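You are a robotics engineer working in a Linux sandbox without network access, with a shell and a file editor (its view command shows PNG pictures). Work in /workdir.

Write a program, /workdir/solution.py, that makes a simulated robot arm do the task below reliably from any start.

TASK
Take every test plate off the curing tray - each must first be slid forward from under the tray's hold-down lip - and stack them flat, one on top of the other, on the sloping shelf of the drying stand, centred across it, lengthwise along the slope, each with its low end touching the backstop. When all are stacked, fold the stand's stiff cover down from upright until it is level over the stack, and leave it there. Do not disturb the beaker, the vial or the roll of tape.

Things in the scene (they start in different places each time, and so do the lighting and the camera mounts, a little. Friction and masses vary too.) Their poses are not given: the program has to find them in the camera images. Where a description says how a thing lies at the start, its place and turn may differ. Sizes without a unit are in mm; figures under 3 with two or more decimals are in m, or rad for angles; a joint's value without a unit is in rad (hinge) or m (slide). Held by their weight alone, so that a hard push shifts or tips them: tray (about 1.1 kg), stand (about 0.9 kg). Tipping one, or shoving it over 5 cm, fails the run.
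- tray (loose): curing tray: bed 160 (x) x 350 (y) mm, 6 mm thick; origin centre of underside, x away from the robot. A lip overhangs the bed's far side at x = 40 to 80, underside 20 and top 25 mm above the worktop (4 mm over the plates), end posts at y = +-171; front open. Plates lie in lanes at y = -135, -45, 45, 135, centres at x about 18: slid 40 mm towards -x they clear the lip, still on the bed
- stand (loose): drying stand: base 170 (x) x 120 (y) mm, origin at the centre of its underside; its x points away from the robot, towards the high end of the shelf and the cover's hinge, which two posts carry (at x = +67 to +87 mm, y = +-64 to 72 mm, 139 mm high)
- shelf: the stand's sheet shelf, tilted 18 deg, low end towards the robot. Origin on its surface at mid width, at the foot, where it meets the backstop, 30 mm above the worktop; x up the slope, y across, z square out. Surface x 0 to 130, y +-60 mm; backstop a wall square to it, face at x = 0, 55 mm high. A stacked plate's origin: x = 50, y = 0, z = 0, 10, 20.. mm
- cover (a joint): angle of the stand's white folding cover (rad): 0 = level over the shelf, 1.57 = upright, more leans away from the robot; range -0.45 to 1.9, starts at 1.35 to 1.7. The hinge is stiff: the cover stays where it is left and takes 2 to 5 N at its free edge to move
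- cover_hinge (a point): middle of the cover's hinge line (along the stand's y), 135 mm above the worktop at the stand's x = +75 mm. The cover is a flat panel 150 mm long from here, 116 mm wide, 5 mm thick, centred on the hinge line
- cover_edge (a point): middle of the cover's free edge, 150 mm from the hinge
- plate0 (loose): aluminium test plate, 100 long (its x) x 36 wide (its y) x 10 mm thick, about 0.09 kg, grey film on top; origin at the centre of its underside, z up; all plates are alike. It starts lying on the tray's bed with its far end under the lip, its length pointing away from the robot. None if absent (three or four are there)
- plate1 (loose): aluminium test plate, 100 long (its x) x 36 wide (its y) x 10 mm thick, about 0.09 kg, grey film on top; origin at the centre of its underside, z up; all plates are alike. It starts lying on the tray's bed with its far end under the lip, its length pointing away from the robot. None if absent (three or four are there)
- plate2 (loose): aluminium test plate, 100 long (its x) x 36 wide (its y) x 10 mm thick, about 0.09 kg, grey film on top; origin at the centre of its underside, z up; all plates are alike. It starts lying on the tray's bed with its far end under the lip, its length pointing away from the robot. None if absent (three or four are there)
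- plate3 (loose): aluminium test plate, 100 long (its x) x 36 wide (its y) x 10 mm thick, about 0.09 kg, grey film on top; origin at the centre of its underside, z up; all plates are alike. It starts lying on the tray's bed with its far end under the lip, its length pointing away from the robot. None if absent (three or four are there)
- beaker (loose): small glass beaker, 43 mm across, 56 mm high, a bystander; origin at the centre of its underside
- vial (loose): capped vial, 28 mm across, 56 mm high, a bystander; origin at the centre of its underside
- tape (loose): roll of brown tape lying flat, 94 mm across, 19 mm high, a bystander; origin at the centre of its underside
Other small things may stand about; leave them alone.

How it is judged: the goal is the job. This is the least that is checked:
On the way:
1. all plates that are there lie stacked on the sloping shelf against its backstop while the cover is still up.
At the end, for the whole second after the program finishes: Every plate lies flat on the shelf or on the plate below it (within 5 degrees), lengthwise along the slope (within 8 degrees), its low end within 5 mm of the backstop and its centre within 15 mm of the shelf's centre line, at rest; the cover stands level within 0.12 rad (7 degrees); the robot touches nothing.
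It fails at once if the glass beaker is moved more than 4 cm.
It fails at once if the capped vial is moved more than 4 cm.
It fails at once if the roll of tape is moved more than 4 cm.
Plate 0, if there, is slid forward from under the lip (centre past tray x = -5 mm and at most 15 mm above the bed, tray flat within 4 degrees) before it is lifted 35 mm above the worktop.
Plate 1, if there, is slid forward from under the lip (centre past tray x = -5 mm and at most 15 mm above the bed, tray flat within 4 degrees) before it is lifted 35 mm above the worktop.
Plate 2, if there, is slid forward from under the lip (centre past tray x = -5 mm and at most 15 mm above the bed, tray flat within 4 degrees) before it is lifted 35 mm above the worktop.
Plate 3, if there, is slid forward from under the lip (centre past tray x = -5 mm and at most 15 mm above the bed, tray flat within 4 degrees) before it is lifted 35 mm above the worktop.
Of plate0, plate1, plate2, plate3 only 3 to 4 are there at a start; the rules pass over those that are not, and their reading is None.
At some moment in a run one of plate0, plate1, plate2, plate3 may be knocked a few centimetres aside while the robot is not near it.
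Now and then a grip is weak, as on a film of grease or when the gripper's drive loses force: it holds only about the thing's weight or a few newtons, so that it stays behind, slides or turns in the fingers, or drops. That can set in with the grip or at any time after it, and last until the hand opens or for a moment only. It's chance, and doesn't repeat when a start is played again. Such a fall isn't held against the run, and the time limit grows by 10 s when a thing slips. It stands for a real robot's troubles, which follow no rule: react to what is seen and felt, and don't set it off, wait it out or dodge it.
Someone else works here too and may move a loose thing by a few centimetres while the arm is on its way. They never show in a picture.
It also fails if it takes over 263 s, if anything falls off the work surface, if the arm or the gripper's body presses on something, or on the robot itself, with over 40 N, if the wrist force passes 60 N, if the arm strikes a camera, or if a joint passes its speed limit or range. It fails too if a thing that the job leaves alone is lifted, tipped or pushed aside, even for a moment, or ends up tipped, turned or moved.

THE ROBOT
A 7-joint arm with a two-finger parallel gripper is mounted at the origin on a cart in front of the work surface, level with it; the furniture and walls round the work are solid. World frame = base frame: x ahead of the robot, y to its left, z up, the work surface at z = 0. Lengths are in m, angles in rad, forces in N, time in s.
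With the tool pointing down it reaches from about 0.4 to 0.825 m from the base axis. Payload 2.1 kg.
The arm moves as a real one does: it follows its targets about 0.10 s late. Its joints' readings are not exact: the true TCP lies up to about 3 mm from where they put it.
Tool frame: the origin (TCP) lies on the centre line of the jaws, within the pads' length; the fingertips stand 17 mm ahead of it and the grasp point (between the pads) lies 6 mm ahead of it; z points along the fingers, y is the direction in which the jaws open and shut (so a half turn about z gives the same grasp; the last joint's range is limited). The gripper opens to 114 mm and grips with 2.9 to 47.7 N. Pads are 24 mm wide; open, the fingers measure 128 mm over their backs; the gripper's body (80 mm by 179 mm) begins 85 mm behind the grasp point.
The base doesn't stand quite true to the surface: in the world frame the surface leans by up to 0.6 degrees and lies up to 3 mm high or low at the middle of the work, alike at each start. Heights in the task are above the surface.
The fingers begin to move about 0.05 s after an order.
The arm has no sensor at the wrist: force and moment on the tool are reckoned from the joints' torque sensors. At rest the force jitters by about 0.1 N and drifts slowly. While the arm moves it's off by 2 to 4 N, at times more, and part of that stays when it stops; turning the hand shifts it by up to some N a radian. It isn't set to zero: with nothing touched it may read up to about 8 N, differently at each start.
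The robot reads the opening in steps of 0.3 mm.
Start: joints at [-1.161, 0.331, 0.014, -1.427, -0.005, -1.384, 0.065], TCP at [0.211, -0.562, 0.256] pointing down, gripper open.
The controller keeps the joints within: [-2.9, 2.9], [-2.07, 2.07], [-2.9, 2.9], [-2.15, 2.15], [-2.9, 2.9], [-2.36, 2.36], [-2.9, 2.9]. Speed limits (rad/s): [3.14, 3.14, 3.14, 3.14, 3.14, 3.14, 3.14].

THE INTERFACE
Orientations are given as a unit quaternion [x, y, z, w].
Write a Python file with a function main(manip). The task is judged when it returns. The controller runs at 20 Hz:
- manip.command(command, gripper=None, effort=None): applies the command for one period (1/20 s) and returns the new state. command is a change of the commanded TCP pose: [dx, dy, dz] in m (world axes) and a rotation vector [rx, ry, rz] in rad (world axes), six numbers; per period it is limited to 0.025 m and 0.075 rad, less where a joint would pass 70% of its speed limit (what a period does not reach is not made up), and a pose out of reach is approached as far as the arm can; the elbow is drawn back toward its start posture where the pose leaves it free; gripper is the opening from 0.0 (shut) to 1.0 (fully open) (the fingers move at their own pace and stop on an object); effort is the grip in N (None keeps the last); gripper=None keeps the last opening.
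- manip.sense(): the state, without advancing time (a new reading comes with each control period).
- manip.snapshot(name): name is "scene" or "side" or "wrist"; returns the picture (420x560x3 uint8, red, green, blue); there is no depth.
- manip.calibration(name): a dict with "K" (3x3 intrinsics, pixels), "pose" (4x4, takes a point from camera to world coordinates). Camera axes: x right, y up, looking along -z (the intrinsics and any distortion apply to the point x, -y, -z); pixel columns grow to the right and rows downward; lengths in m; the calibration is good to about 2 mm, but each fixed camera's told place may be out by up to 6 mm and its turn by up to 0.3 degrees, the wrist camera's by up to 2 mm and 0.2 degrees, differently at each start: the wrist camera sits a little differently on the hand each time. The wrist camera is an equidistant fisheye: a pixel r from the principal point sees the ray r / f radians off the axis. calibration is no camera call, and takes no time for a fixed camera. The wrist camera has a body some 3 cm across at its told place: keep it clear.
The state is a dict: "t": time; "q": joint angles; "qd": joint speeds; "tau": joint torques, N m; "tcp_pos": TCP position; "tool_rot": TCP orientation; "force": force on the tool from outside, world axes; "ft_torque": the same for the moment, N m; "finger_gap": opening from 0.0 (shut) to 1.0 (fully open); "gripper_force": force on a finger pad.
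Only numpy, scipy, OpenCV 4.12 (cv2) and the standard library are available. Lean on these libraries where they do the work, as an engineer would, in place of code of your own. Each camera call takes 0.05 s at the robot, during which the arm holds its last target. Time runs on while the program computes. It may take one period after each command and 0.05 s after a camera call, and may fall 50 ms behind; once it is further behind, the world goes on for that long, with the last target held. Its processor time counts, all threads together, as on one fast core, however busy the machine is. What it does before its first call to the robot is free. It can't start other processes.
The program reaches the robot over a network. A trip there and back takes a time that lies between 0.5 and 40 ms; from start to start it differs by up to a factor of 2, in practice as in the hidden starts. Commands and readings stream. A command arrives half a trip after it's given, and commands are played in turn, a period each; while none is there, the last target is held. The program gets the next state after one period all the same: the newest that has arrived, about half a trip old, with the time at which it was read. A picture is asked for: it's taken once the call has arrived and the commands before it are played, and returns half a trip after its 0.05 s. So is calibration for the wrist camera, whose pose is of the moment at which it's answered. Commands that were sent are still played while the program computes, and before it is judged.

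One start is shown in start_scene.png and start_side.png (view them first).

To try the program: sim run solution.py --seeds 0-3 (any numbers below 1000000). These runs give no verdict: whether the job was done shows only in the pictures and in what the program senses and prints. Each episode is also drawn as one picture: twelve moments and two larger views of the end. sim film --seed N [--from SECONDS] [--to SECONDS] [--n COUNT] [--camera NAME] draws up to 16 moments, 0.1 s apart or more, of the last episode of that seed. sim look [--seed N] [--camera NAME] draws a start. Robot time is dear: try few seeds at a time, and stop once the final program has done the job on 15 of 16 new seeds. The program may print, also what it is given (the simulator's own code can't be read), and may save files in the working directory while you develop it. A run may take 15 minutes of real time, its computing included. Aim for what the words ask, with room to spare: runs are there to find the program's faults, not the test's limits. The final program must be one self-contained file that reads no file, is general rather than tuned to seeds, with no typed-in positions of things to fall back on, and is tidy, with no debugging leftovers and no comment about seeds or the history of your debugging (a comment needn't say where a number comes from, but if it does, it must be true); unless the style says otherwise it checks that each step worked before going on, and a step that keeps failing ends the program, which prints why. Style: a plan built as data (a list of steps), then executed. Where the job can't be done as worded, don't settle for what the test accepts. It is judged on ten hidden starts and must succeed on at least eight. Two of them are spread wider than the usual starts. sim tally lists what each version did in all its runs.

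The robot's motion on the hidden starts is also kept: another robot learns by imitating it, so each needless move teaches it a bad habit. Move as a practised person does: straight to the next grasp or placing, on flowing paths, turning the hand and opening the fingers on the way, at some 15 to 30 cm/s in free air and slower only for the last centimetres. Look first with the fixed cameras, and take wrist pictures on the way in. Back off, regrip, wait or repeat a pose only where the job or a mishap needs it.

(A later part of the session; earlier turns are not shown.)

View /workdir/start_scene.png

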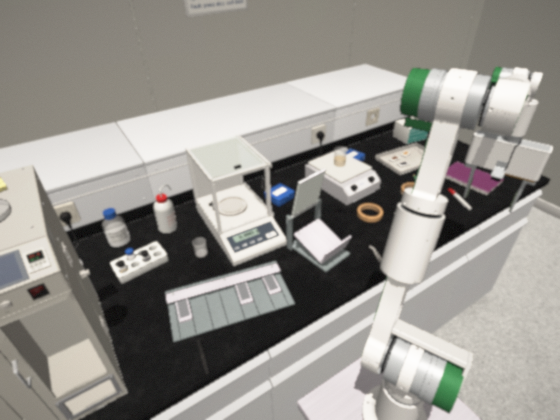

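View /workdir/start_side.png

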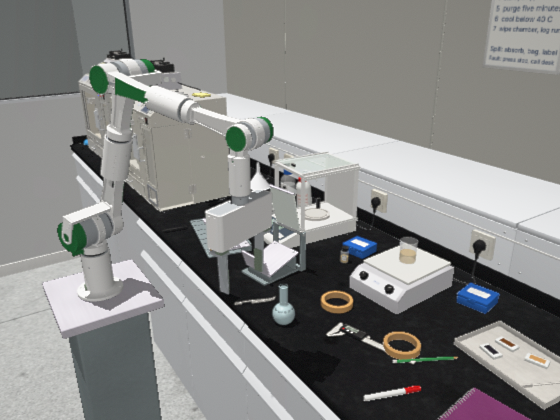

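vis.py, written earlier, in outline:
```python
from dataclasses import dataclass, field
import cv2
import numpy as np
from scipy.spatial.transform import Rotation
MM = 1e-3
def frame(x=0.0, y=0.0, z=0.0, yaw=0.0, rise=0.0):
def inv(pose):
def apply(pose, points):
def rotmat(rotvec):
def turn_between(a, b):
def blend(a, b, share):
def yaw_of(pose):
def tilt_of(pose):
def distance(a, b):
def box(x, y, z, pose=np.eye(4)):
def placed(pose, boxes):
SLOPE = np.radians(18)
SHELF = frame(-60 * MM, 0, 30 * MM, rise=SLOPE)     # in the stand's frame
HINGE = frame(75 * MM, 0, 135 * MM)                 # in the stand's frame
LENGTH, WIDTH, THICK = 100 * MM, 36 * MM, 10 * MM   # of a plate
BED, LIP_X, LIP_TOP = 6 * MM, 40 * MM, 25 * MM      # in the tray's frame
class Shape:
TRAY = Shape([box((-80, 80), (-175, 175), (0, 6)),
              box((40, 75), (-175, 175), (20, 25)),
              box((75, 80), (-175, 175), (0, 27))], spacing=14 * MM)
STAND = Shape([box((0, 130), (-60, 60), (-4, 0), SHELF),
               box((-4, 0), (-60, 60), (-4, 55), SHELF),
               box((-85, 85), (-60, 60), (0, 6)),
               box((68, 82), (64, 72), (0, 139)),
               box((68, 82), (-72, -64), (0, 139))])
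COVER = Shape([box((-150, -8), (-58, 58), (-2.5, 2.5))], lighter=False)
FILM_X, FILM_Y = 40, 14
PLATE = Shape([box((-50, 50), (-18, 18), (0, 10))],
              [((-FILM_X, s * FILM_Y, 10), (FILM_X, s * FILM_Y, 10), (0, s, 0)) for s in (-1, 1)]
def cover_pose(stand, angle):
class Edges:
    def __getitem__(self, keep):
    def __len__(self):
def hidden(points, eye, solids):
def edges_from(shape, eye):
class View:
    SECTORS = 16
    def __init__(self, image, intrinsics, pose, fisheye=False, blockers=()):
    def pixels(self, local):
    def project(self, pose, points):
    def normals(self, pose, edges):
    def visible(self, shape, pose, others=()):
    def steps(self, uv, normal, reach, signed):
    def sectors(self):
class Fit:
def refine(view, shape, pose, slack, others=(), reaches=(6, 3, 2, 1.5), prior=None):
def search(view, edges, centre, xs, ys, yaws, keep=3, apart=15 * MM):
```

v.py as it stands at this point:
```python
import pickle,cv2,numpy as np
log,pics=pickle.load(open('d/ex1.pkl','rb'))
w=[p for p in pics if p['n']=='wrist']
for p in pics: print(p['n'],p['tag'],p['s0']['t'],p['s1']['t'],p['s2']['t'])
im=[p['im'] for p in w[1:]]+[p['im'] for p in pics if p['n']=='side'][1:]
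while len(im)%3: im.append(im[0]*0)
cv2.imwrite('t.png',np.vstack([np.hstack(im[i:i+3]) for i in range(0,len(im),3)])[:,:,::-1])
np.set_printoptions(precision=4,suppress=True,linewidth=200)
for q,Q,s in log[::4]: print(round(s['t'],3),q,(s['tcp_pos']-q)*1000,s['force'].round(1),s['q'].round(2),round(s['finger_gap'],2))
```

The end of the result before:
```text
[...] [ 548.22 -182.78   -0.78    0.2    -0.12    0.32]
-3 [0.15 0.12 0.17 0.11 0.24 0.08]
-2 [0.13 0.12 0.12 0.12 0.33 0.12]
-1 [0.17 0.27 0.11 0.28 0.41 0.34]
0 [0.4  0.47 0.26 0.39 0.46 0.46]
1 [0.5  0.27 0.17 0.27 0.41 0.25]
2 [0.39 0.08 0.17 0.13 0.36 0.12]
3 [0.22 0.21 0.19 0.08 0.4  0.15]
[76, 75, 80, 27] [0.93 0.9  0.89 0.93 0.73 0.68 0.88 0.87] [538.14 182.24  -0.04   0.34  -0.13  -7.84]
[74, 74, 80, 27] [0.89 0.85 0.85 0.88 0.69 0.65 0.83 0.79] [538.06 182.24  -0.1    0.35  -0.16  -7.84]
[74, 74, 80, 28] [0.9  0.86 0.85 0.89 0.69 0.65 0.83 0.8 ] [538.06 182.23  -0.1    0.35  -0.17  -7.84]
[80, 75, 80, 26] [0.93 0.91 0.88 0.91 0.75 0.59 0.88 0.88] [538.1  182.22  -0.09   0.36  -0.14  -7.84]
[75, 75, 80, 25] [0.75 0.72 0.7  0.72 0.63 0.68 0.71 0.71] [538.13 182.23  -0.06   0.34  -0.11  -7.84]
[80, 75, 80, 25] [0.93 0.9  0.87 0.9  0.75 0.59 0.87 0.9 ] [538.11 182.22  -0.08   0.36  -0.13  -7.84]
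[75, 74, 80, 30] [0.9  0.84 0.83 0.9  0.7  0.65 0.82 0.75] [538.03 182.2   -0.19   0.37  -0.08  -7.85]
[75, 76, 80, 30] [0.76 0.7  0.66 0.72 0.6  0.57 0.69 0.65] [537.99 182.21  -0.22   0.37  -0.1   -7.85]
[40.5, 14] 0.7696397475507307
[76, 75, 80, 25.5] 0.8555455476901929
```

```bash
cd /workdir; cat > ex2.py <<'E'
import numpy as np, cv2, pickle, sys
sys.path.insert(0,'/workdir')
from vis import *
DOWN=np.diag([1.,-1,-1,1])
def main(m):
    log=[];pics=[]
    def tool(s):
        T=np.eye(4);T[:3,:3]=Rotation.from_quat(s['tool_rot']).as_matrix();T[:3,3]=s['tcp_pos'];return T
    st=dict(T=tool(m.sense()));st['T'][:3,3]=[.211,-.562,.256]
    def snap(n,tag):
        s0=m.sense(); im=m.snapshot(n); s1=m.sense(); c=m.calibration(n); s2=m.sense()
        pics.append(dict(n=n,tag=tag,im=im,c=c,s0=s0,s1=s1,s2=s2))
    def send(T,tag,g=None,e=None):
        s=m.command(np.r_[T[:3,3]-st['T'][:3,3],turn_between(st['T'],T)],gripper=g,effort=e);st['T']=T;log.append((tag,T,s));return s
    def go(T,D,tag='',g=None,e=None,hold=0,lin=False,stop=None):
        T0=st['T'];N=int(D*20);f0=np.mean([l[2]['force'] for l in log[-4:]],0) if log else 0
        for i in range(1,N+1):
            u=i/N;u=u if lin else u*u*(3-2*u)
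            s=send(blend(T0,T,u),tag,g,e)
            if stop is not None and (s['force']-f0)@stop>1:break
        for i in range(hold):send(st['T'],tag+'h' if tag else '',g,e)
    tip=lambda P:P@frame(z=.017)@DOWN
    TR=frame(.538,.182,0,np.radians(-7.84));ST=frame(.548,-.1826,0,.005);SH=ST@SHELF
    P=TR@frame(.018,-.135,.006)
    go(tip(P@frame(-.04,z=.12)),3,g=.5)
    go(tip(P@frame(z=.04)),.8);snap('wrist','pre')
    go(tip(P@frame(z=.006)),.7)
    go(tip(P@frame(z=-.005)),.75,'touch',lin=True,stop=np.array([0,0,1/4]),hold=6)
    z=(inv(P)@st['T'])[2,3]-.017
    go(tip(P@frame(z=z+.004)),.2,'up',hold=4);snap('wrist','down')
    go(st['T'],.6,'close',g=0,e=25);snap('wrist','closed')
    go(tip(P@frame(-.042,z=z+.004)),.7,'slide');snap('wrist','slid')
    H=inv(st['T'])@TR@frame(-.024,-.135,.006)
    go(tip(P@frame(-.042,z=.1)),.8)
    at=lambda x,z:SH@frame(x,0,z)@inv(H)
    go(at(.055,.067),1.5);snap('wrist','hover')
    go(at(.055,.02),.6);snap('wrist','low')
    go(at(.055,.005),.5)
    go(at(.055,-.005),.75,'land',lin=True,stop=SH[:3,2]/4,hold=6)
    z=(inv(SH)@st['T']@H)[2,3]
    go(at(.055,z+.002),.2,'up',hold=4);snap('wrist','landed')
    go(at(.046,z+.002),.9,'back',lin=True,hold=5);snap('wrist','backed')
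    go(st['T'],.5,'open',g=.5);snap('wrist','open')
    go(at(.05,.067),.7);snap('wrist','off');snap('side','off');snap('scene','off')
    def push(a,r=.135,t=.5):
        c=cover_pose(ST,a)@frame(-r,0,.0025)
        return ST@frame(*apply(inv(ST),c[:3,3]),rise=t)@frame(.012,z=.017)@DOWN
    go(ST@frame(-.02,0,.31,rise=.5)@frame(z=.017)@DOWN,1.2,g=.3);snap('wrist','top')
    go(ST@frame(.11,0,.31,rise=.5)@frame(z=.017)@DOWN,.8)
    go(push(1.8),.6,hold=3);snap('wrist','behind');snap('side','behind')
    for i,a in enumerate(np.linspace(1.8,0,70)):
        send(push(a),'fold%.2f'%a)
        if i in(20,40,60):snap('wrist','fold');snap('side','fold')
    go(st['T'],.3,'end')
    go(frame(-.02,z=.06)@st['T'],.7)
    for n in('scene','side','wrist'):snap(n,'end')
    pickle.dump((log,pics),open('/workdir/d/ex2.pkl','wb'))
E
sim run ex2.py --seeds 0; cat > v.py <<'E'
import pickle,cv2,numpy as np
log,pics=pickle.load(open('d/ex2.pkl','rb'))
im=[p['im'] for p in pics if p['n']=='wrist' and p['tag'] not in('closed','landed')]
im+=[cv2.resize(p['im'][110:320,130:410],(560,420)) for p in pics if p['n']=='side'][1:]
while len(im)%4: im.append(im[0]*0)
cv2.imwrite('t.png',np.vstack([np.hstack(im[i:i+4]) for i in range(0,len(im),4)])[:,:,::-1])
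np.set_printoptions(precision=1,suppress=True,linewidth=200)
for i,(tag,T,s) in enumerate(log):
    if tag and (not tag.startswith('fold') or i%2): print(tag,round(s['t'],2),T[:3,3]*1000,(s['tcp_pos']-T[:3,3])*1000,s['force'],round(s['finger_gap']*114,1),round(s['gripper_force'],1),round(s['q'][3],2))
E
python3 v.py
```

View /workdir/t.png

```text
seed 0: ran (24.37 s, 0.05 s of it while the program computed)
  peaks (forces smoothed over 0.04 s; joint_speed as a share of its limit): {'wrist_N': 11.21, 'joint_speed': 0.27}
seed 0 drawn, picture: /workdir/pics/film_14_0.png
1 run
touch 4.62 [537.4  45.8  28.3] [-0.1  0.6  1.1] [-8.6 -0.9 -2. ] 56.9 0.0 -1.89
touch 4.67 [537.4  45.8  27.5] [-0.1  0.4  1. ] [-8.5 -0.8 -2.7] 56.9 0.0 -1.89
touch 4.72 [537.4  45.8  26.8] [-0.2  0.3  1. ] [-7.9 -0.6 -1.4] 56.9 0.0 -1.89
touch 4.77 [537.4  45.8  26.1] [-0.2  0.3  1. ] [-7.8 -1.  -2.5] 56.9 0.0 -1.89
touch 4.82 [537.4  45.8  25.3] [-0.4  0.2  0.9] [-7.8 -1.  -2.5] 56.9 0.0 -1.89
touch 4.87 [537.4  45.8  24.6] [-0.4  0.2  0.9] [-8.  -1.6 -2.6] 56.9 0.0 -1.89
touch 4.92 [537.4  45.8  23.9] [-0.5  0.1  0.9] [-7.3 -0.6 -2.7] 56.9 0.0 -1.89
touch 4.97 [537.4  45.8  23.1] [-0.6  0.1  0.8] [-8.2 -0.7 -3.2] 56.9 0.0 -1.89
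touch 5.02 [537.4  45.8  22.4] [-0.7  0.1  0.7] [-8.4 -0.7 -3.4] 56.9 0.0 -1.89
touch 5.07 [537.4  45.8  21.7] [-0.8  0.1  0.7] [-7.4 -1.3 -2.6] 56.9 0.0 -1.89
touch 5.12 [537.4  45.8  20.9] [-0.9  0.1  0.6] [-8.2 -1.5 -0.9] 56.9 1.1 -1.89
touch 5.17 [537.4  45.8  20.2] [-0.8  0.1  1.3] [-9.1 -2.1  4.9] 56.9 3.2 -1.89
touchh 5.22 [537.4  45.8  20.2] [-0.8  0.1  1.3] [-9.3 -1.9  7.8] 56.9 4.6 -1.89
touchh 5.27 [537.4  45.8  20.2] [-0.8  0.1  1.3] [-9.1 -1.9  7.7] 56.9 4.6 -1.89
touchh 5.32 [537.4  45.8  20.2] [-0.8  0.1  1.3] [-9.2 -1.9  7.3] 56.9 4.5 -1.89
touchh 5.37 [537.4  45.8  20.2] [-0.8  0.1  1.3] [-9.  -1.8  7.3] 56.9 4.4 -1.89
touchh 5.42 [537.4  45.8  20.2] [-0.8  0.1  1.3] [-9.2 -1.8  7.1] 56.9 4.4 -1.88
touchh 5.47 [537.4  45.8  20.2] [-0.8  0.1  1.3] [-9.1 -1.8  7.2] 56.9 4.4 -1.88
up 5.52 [537.4  45.8  20.8] [-0.8  0.1  0.6] [-9.2 -2.   7. ] 56.9 4.3 -1.88
up 5.57 [537.4  45.8  22.2] [-0.8  0.1 -0.7] [-9.  -2.   5.2] 56.9 3.5 -1.88
up 5.62 [537.4  45.8  23.6] [-0.8  0.1 -2. ] [-9.3 -1.7  3.3] 56.9 2.5 -1.88
up 5.67 [537.4  45.8  24.2] [-0.8  0.1 -2.6] [-8.7 -1.9  1.1] 56.9 1.4 -1.88
uph 5.72 [537.4  45.8  24.2] [-1.2  0.1 -2.6] [-6.5 -1.8 -2.4] 56.9 0.1 -1.88
uph 5.77 [537.4  45.8  24.2] [-2.3 -0.  -2.5] [-7.7 -0.7 -2.4] 56.9 0.0 -1.88
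uph 5.82 [537.4  45.8  24.2] [-2.6 -0.1 -2.3] [-7.6 -0.1 -3. ] 56.9 0.0 -1.88
uph 5.87 [537.4  45.8  24.2] [-2.2 -0.1 -2. ] [-6.8 -0.1 -2.9] 56.9 0.0 -1.88
close 5.98 [537.4  45.8  24.2] [-1.   0.2 -1.2] [-7.4 -1.4 -3.5] 56.9 0.0 -1.88
close 6.03 [537.4  45.8  24.2] [-0.9  0.1 -1.1] [-7.4 -1.  -4. ] 54.8 0.0 -1.88
close 6.08 [537.4  45.8  24.2] [-0.7  0.1 -0.8] [-7.5 -0.4 -4.8] 49.7 0.0 -1.88
close 6.13 [537.4  45.8  24.2] [-0.6  0.2 -0.6] [-7.7 -0.9 -5.1] 43.4 0.0 -1.88
close 6.18 [537.4  45.8  24.2] [-0.4  0.3 -0.4] [-7.  -0.5 -4.9] 36.8 0.1 -1.88
close 6.23 [537.4  45.8  24.2] [-0.5  0.2 -0.3] [-6.9 -1.2 -5.6] 35.9 24.9 -1.88
close 6.28 [537.4  45.8  24.2] [-0.6  0.2 -0.3] [-7.  -0.8 -6.1] 35.9 24.9 -1.88
close 6.33 [537.4  45.8  24.2] [-0.5  0.2 -0.3] [-6.7 -0.6 -5.9] 35.9 24.9 -1.88
close 6.38 [537.4  45.8  24.2] [-0.4  0.2 -0.3] [-6.6 -0.7 -5.7] 35.9 24.9 -1.88
close 6.43 [537.4  45.8  24.2] [-0.4  0.2 -0.3] [-6.7 -0.8 -5.5] 35.9 24.9 -1.87
close 6.48 [537.4  45.8  24.2] [-0.4  0.2 -0.4] [-6.8 -0.7 -5.4] 35.9 24.9 -1.87
close 6.53 [537.4  45.8  24.2] [-0.4  0.2 -0.4] [-6.8 -0.8 -5.3] 35.9 24.9 -1.87
slide 6.65 [536.8  45.9  24.2] [ 0.3  0.1 -0.4] [-6.9 -0.7 -5.2] 35.9 24.9 -1.87
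slide 6.7 [535.1  46.1  24.2] [ 1.9 -0.1 -0.4] [-6.6 -0.3 -5.5] 35.9 24.9 -1.87
slide 6.75 [532.5  46.5  24.2] [ 4.3 -0.3 -0.3] [-6.9 -0.3 -5.2] 35.9 24.9 -1.87
slide 6.8 [529.2  46.9  24.2] [ 7.5 -0.7 -0.4] [-6.6 -0.3 -4.1] 35.9 24.9 -1.87
slide 6.85 [525.3  47.5  24.2] [ 9.1 -1.2 -0.4] [-5.4  0.  -3.3] 35.9 24.9 -1.88
slide 6.9 [521.   48.1  24.2] [ 9.9 -2.  -0.4] [-5.5 -0.5  1. ] 35.9 24.9 -1.89
slide 6.95 [516.6  48.7  24.2] [10.  -2.6 -0.4] [-6.4 -2.  -0.7] 35.9 24.9 -1.9
slide 7.0 [512.2  49.3  24.2] [ 9.8 -2.3 -0.4] [-6.3 -1.2 -3. ] 35.9 24.9 -1.91
slide 7.05 [507.9  49.9  24.2] [ 9.2 -1.9 -0.4] [-6.1 -1.9 -1.7] 35.9 24.9 -1.92
slide 7.1 [504.1  50.4  24.2] [ 8.4 -1.6 -0.4] [-6.5  0.1 -1.3] 35.9 24.9 -1.93
slide 7.15 [500.7  50.9  24.2] [ 7.3 -1.2 -0.4] [-6.1 -1.6 -0.7] 35.9 24.9 -1.94
slide 7.2 [498.1  51.2  24.2] [ 5.8 -0.7 -0.4] [-4.7  0.8 -2.7] 35.9 24.9 -1.95
slide 7.25 [496.4  51.5  24.2] [ 4.1 -0.1 -0.4] [-4.7 -1.8 -4.6] 35.9 24.9 -1.96
slide 7.3 [495.8  51.5  24.2] [ 2.   0.7 -0.4] [-5.  -3.3 -3.3] 35.9 24.9 -1.97
land 10.97 [ 533.3 -182.7   68.4] [-0.9  0.2  0.6] [-7.3 -1.5 -6.5] 35.9 24.9 -1.98
land 11.03 [ 533.6 -182.7   67.8] [-0.8  0.2  0.7] [-7.4 -1.7 -6.6] 35.9 24.9 -1.98
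land 11.07 [ 533.8 -182.7   67.2] [-0.7  0.1  0.7] [-8.2 -1.7 -6.9] 35.9 24.9 -1.98
land 11.12 [ 534.  -182.7   66.5] [-0.7  0.1  0.8] [-8.4 -2.4 -6.8] 35.9 24.9 -1.98
land 11.18 [ 534.2 -182.7   65.9] [-0.7  0.1  0.8] [-8.8 -2.4 -6.9] 35.9 24.9 -1.98
land 11.22 [ 534.4 -182.7   65.3] [-0.7  0.1  0.8] [-8.7 -2.4 -7.1] 35.9 24.9 -1.98
land 11.28 [ 534.6 -182.7   64.6] [-0.7  0.1  0.8] [-10.   -2.6  -7.2] 35.9 24.9 -1.98
land 11.32 [ 534.8 -182.7   64. ] [-0.7  0.2  0.8] [-9.7 -2.8 -7.5] 35.9 24.9 -1.98
land 11.38 [ 535.  -182.7   63.4] [-0.7  0.2  0.8] [-9.7 -2.3 -6.6] 35.9 24.9 -1.98
land 11.43 [ 535.2 -182.7   62.7] [-0.7  0.2  0.8] [-8.9 -2.2 -7. ] 35.9 24.9 -1.98
land 11.47 [ 535.4 -182.7   62.1] [-0.7  0.2  0.8] [-8.7 -1.9 -7.5] 35.9 24.9 -1.98
land 11.53 [ 535.6 -182.7   61.5] [-0.8  0.1  1.3] [-11.4  -0.6  -0.2] 35.9 24.9 -1.98
landh 11.57 [ 535.6 -182.7   61.5] [-0.8  0.1  1.2] [-13.4   0.4   4.5] 35.9 24.9 -1.98
landh 11.62 [ 535.6 -182.7   61.5] [-0.6  0.   1.2] [-13.6   0.5   4.3] 35.9 24.9 -1.98
landh 11.68 [ 535.6 -182.7   61.5] [-0.4 -0.1  1.2] [-13.   -0.2   3.4] 35.9 24.9 -1.98
landh 11.72 [ 535.6 -182.7   61.5] [-0.4 -0.2  1.2] [-12.5   0.1   3.4] 35.9 24.9 -1.98
landh 11.78 [ 535.6 -182.7   61.5] [-0.4 -0.2  1.2] [-12.5   0.1   3.6] 35.9 24.9 -1.98
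landh 11.82 [ 535.6 -182.7   61.5] [-0.4 -0.2  1.2] [-12.5   0.1   3.7] 35.9 24.9 -1.98
up 11.88 [ 535.5 -182.7   61.7] [-0.3 -0.2  0.9] [-12.6   0.    3.7] 35.9 24.9 -1.98
up 11.93 [ 535.3 -182.7   62.4] [-0.1 -0.2  0.3] [-12.7   0.1   3.9] 35.9 24.9 -1.98
up 11.97 [ 535.1 -182.7   63.1] [ 0.1 -0.2 -0.4] [-12.5  -0.    3.7] 35.9 24.9 -1.98
up 12.03 [ 535.  -182.7   63.4] [ 0.2 -0.2 -0.7] [-12.1  -0.2   3.3] 35.9 24.9 -1.98
uph 12.07 [ 535.  -182.7   63.4] [ 0.2 -0.2 -0.7] [-11.2  -0.1   2.5] 35.9 24.9 -1.98
uph 12.12 [ 535.  -182.7   63.4] [ 0.2 -0.2 -0.7] [-10.8  -0.3   2.3] 35.9 24.9 -1.98
uph 12.18 [ 535.  -182.7   63.4] [ 0.2 -0.2 -0.7] [-10.8  -0.4   2.1] 35.9 24.9 -1.98
uph 12.22 [ 535.  -182.7   63.4] [ 0.2 -0.2 -0.7] [-10.9  -0.2   2.2] 35.9 24.9 -1.98
back 12.35 [ 534.5 -182.7   63.2] [ 0.7 -0.2 -0.5] [-11.   -0.2   2.5] 35.9 24.9 -1.98
back 12.4 [ 534.  -182.7   63. ] [ 1.2 -0.2 -0.3] [-11.   -0.2   1.9] 35.9 24.9 -1.98
back 12.45 [ 533.6 -182.7   62.9] [ 1.7 -0.2 -0.2] [-10.4  -0.3   1. ] 35.9 24.9 -1.98
back 12.5 [ 533.1 -182.7   62.7] [ 2.1 -0.2 -0. ] [-8.9 -0.4  0.7] 35.9 24.9 -1.98
back 12.55 [ 532.6 -182.7   62.6] [ 2.5 -0.2  0.1] [-8.5 -0.5  0.3] 35.9 24.9 -1.98
back 12.6 [ 532.1 -182.7   62.4] [ 2.6 -0.5  0.1] [-7.9 -0.4  0.2] 35.9 24.9 -1.98
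back 12.65 [ 531.7 -182.7   62.3] [ 2.6 -0.7  0.1] [-7.8 -0.6 -0.1] 35.9 24.9 -1.98
back 12.7 [ 531.2 -182.7   62.1] [ 2.6 -0.8  0.1] [-7.6 -0.8 -0.2] 35.9 24.9 -1.99
back 12.75 [ 530.7 -182.7   62. ] [ 2.6 -0.9  0.1] [-7.7 -0.4  0.4] 35.9 24.9 -1.99
back 12.8 [ 530.2 -182.7   61.8] [ 2.6 -0.9  0.1] [-6.3  0.  -0.2] 35.9 24.9 -1.99
back 12.85 [ 529.8 -182.7   61.7] [ 2.6 -1.   0.1] [-6.5 -0.8  0.4] 35.9 24.9 -1.99
back 12.9 [ 529.3 -182.7   61.5] [ 2.6 -1.   0.1] [-6.6 -1.4  0.3] 35.9 24.9 -1.99
back 12.95 [ 528.8 -182.7   61.3] [ 2.6 -1.1  0.1] [-6.4 -2.3  0.4] 35.9 24.9 -1.99
back 13.0 [ 528.3 -182.7   61.2] [ 2.6 -1.1  0.1] [-6.  -1.9  0.7] 35.9 24.9 -1.99
back 13.05 [ 527.9 -182.7   61. ] [ 2.6 -1.1  0.1] [-5.7 -2.2  0.5] 35.9 24.9 -1.99
back 13.1 [ 527.4 -182.7   60.9] [ 2.5 -1.2  0.1] [-5.8 -1.5  0.5] 35.9 24.9 -1.99
back 13.15 [ 526.9 -182.7   60.7] [ 2.5 -1.2  0.1] [-5.7 -1.8  0.5] 35.9 24.9 -2.0
back 13.2 [ 526.4 -182.7   60.6] [ 2.5 -1.2  0.1] [-6.3 -2.   1. ] 35.9 24.9 -2.0
backh 13.25 [ 526.4 -182.7   60.6] [ 2.  -1.3 -0.1] [-7.  -2.4 -0.1] 35.9 24.9 -2.0
backh 13.3 [ 526.4 -182.7   60.6] [ 1.6 -1.3 -0.2] [-7.1 -3.3 -0.1] 35.9 24.9 -2.0
backh 13.35 [ 526.4 -182.7   60.6] [ 1.5 -1.3 -0.2] [-7.6 -3.   0.5] 35.9 24.9 -2.0
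backh 13.4 [ 526.4 -182.7   60.6] [ 1.5 -1.3 -0.2] [-7.7 -3.   0.3] 35.9 24.9 -2.0
backh 13.45 [ 526.4 -182.7   60.6] [ 1.5 -1.3 -0.2] [-7.8 -2.9  0.4] 35.9 24.9 -2.0
open 13.57 [ 526.4 -182.7   60.6] [ 1.5 -1.3 -0.2] [-7.9 -2.9  0.4] 35.9 24.9 -2.0
open 13.62 [ 526.4 -182.7   60.6] [ 0.9 -1.  -0.8] [-6.7 -3.5 -6.2] 38.2 0.0 -2.0
open 13.67 [ 526.4 -182.7   60.6] [-0.2 -0.4 -1.6] [-7.1 -3.9 -6.3] 43.4 0.0 -2.0
open 13.72 [ 526.4 -182.7   60.6] [-0.4 -0.2 -1.8] [-6.6 -4.  -6.5] 49.4 0.0 -2.0
open 13.77 [ 526.4 -182.7   60.6] [-0.4  0.1 -1.9] [-5.9 -3.9 -6.8] 54.3 0.0 -2.0
open 13.82 [ 526.4 -182.7   60.6] [-0.5  0.2 -1.9] [-6.  -3.7 -6.3] 56.0 0.0 -2.0
open 13.87 [ 526.4 -182.7   60.6] [-0.6  0.1 -1.8] [-6.6 -3.2 -5.8] 56.6 0.0 -2.0
open 13.92 [ 526.4 -182.7   60.6] [-0.6  0.2 -1.6] [-6.9 -3.1 -6. ] 56.9 0.0 -2.0
open 13.97 [ 526.4 -182.7   60.6] [-0.6  0.2 -1.4] [-7.8 -2.8 -5.8] 56.9 0.0 -2.0
open 14.02 [ 526.4 -182.7   60.6] [-0.5  0.2 -1.2] [-7.2 -2.4 -6.2] 56.9 0.0 -2.0
fold1.77 18.03 [ 655.1 -182.1  287.4] [ 3.3  0.3 -1.4] [-7.4 -0.4 -5.3] 34.2 0.0 -1.59
fold1.72 18.13 [ 648.2 -182.1  288.8] [ 6.5  0.4 -4.2] [-5.1 -1.  -7.6] 34.2 0.0 -1.6
fold1.67 18.23 [ 641.2 -182.1  289.8] [ 7.3  1.3 -3.4] [-6.9 -3.5 -7.6] 34.2 0.0 -1.61
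fold1.62 18.33 [ 634.2 -182.2  290.4] [ 7.2  1.3 -2.2] [-4.6 -4.  -8.2] 34.2 0.0 -1.63
fold1.57 18.43 [ 627.1 -182.2  290.7] [ 6.9  0.8 -1.2] [-5.5 -3.  -5.4] 34.2 0.0 -1.64
fold1.51 18.53 [ 620.1 -182.2  290.6] [ 6.5  0.5 -0.6] [-4.7 -1.9 -5.1] 34.2 0.0 -1.66
fold1.46 18.63 [ 613.1 -182.3  290.1] [7.4 0.6 0.4] [-3.1 -1.5 -9.2] 34.2 0.9 -1.67
fold1.41 18.73 [ 606.1 -182.3  289.3] [7.2 0.7 0.7] [-4.5 -1.8 -9.3] 34.2 0.9 -1.69
fold1.36 18.83 [ 599.1 -182.3  288.1] [7.  0.8 1.1] [-3.1 -1.6 -7.5] 34.2 1.0 -1.7
fold1.30 18.93 [ 592.2 -182.4  286.6] [6.9 0.8 1.5] [-1.6 -2.6 -7.1] 34.2 1.0 -1.72
fold1.25 19.16 [ 585.5 -182.4  284.7] [3.4 0.7 1. ] [-2.2 -1.  -6.2] 34.2 1.0 -1.74
fold1.20 19.26 [ 578.8 -182.4  282.4] [6.6 0.8 2.2] [-2.2 -1.1 -6. ] 34.2 1.1 -1.75
fold1.15 19.36 [ 572.2 -182.5  279.8] [6.3 0.7 2.4] [-5.6 -3.2 -7.6] 34.2 1.1 -1.77
fold1.10 19.46 [ 565.8 -182.5  276.9] [6.  0.8 2.8] [-2.8 -0.3 -4.6] 34.2 1.1 -1.78
fold1.04 19.56 [ 559.6 -182.5  273.6] [5.9 0.8 3.2] [-1.6  1.1 -3.6] 34.2 1.1 -1.8
fold0.99 19.66 [ 553.5 -182.6  270. ] [5.7 0.7 3.5] [-5.3  1.6 -3. ] 34.2 1.1 -1.82
fold0.94 19.76 [ 547.7 -182.6  266.1] [5.5 0.5 3.8] [-4.4 -0.4 -3.6] 34.2 1.2 -1.83
fold0.89 19.86 [ 542.  -182.6  261.9] [5.1 0.3 3.9] [-5.  -0.3 -4.2] 34.2 1.2 -1.85
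fold0.83 19.96 [ 536.6 -182.7  257.4] [4.8 0.1 4. ] [-5.4  0.3 -2.8] 34.2 1.2 -1.87
fold0.78 20.06 [ 531.4 -182.7  252.6] [4.4 0.  4.1] [-4.5  1.2 -3.3] 34.2 1.1 -1.89
fold0.73 20.29 [ 526.5 -182.7  247.6] [ 1.7 -0.2  1.8] [-5.7 -1.3 -4.6] 34.2 0.9 -1.91
fold0.68 20.39 [ 521.8 -182.7  242.3] [ 4.1 -0.2  4.7] [-4.8 -1.4 -2.3] 34.2 1.1 -1.92
fold0.63 20.49 [ 517.5 -182.8  236.8] [ 3.6 -0.2  4.8] [-4.7 -1.  -4. ] 34.2 1.1 -1.93
fold0.57 20.59 [ 513.4 -182.8  231.1] [ 3.2 -0.2  4.9] [-5.4  0.3 -3.4] 34.2 1.1 -1.95
fold0.52 20.69 [ 509.6 -182.8  225.1] [ 2.9 -0.2  5. ] [-6.1 -0.8 -3.6] 34.2 1.1 -1.97
fold0.47 20.79 [ 506.1 -182.8  219. ] [ 2.5 -0.3  5.2] [-6.8 -0.6 -1.8] 34.2 1.1 -1.98
fold0.42 20.89 [ 503.  -182.8  212.7] [ 2.2 -0.2  5.3] [-7.9 -1.4 -3.7] 34.2 1.1 -2.0
fold0.37 20.99 [ 500.2 -182.8  206.2] [ 1.9 -0.2  5.8] [-7.1 -1.8 -2.1] 34.2 1.1 -2.01
fold0.31 21.09 [ 497.7 -182.9  199.6] [ 1.8 -0.2  6.9] [-6.5 -2.1 -3. ] 34.2 1.1 -2.02
fold0.26 21.19 [ 495.6 -182.9  192.9] [ 1.3 -0.2  7. ] [-7.3 -0.7 -1.9] 34.2 1.1 -2.04
fold0.21 21.43 [ 493.8 -182.9  186.1] [-0.2 -0.2  2.9] [-7.3  0.2 -2.4] 34.2 1.0 -2.05
fold0.16 21.52 [ 492.4 -182.9  179.2] [ 1.  -0.4  6.3] [-8.   0.2 -3.7] 34.2 1.1 -2.06
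fold0.10 21.62 [ 491.4 -182.9  172.2] [ 0.4 -0.4  6.3] [-7.3 -2.1 -4.5] 34.2 1.0 -2.07
fold0.05 21.73 [ 490.7 -182.9  165.2] [-0.  -0.4  6. ] [-7.9 -1.1 -3.8] 34.2 1.0 -2.08
fold0.00 21.82 [ 490.4 -182.9  158.2] [-0.5 -0.3  5.9] [-7.6 -0.8 -2.9] 34.2 1.0 -2.09
end 21.88 [ 490.4 -182.9  158.2] [-0.7 -0.3  2.4] [-8.7 -2.6 -2.9] 34.2 1.0 -2.09
end 21.93 [ 490.4 -182.9  158.2] [-0.9 -0.3  0. ] [-7.6 -1.7 -2.6] 34.2 1.0 -2.1
end 21.98 [ 490.4 -182.9  158.2] [-0.9 -0.3 -0.7] [-9.  -1.2 -3.3] 34.2 1.0 -2.1
end 22.02 [ 490.4 -182.9  158.2] [-0.8 -0.3 -0.8] [-9.  -1.1 -3.3] 34.2 1.0 -2.1
end 22.07 [ 490.4 -182.9  158.2] [-0.8 -0.3 -0.8] [-9.1 -1.  -3.4] 34.2 0.9 -2.1
end 22.12 [ 490.4 -182.9  158.2] [-0.8 -0.3 -0.8] [-9.  -1.1 -3.6] 34.2 0.8 -2.1
```

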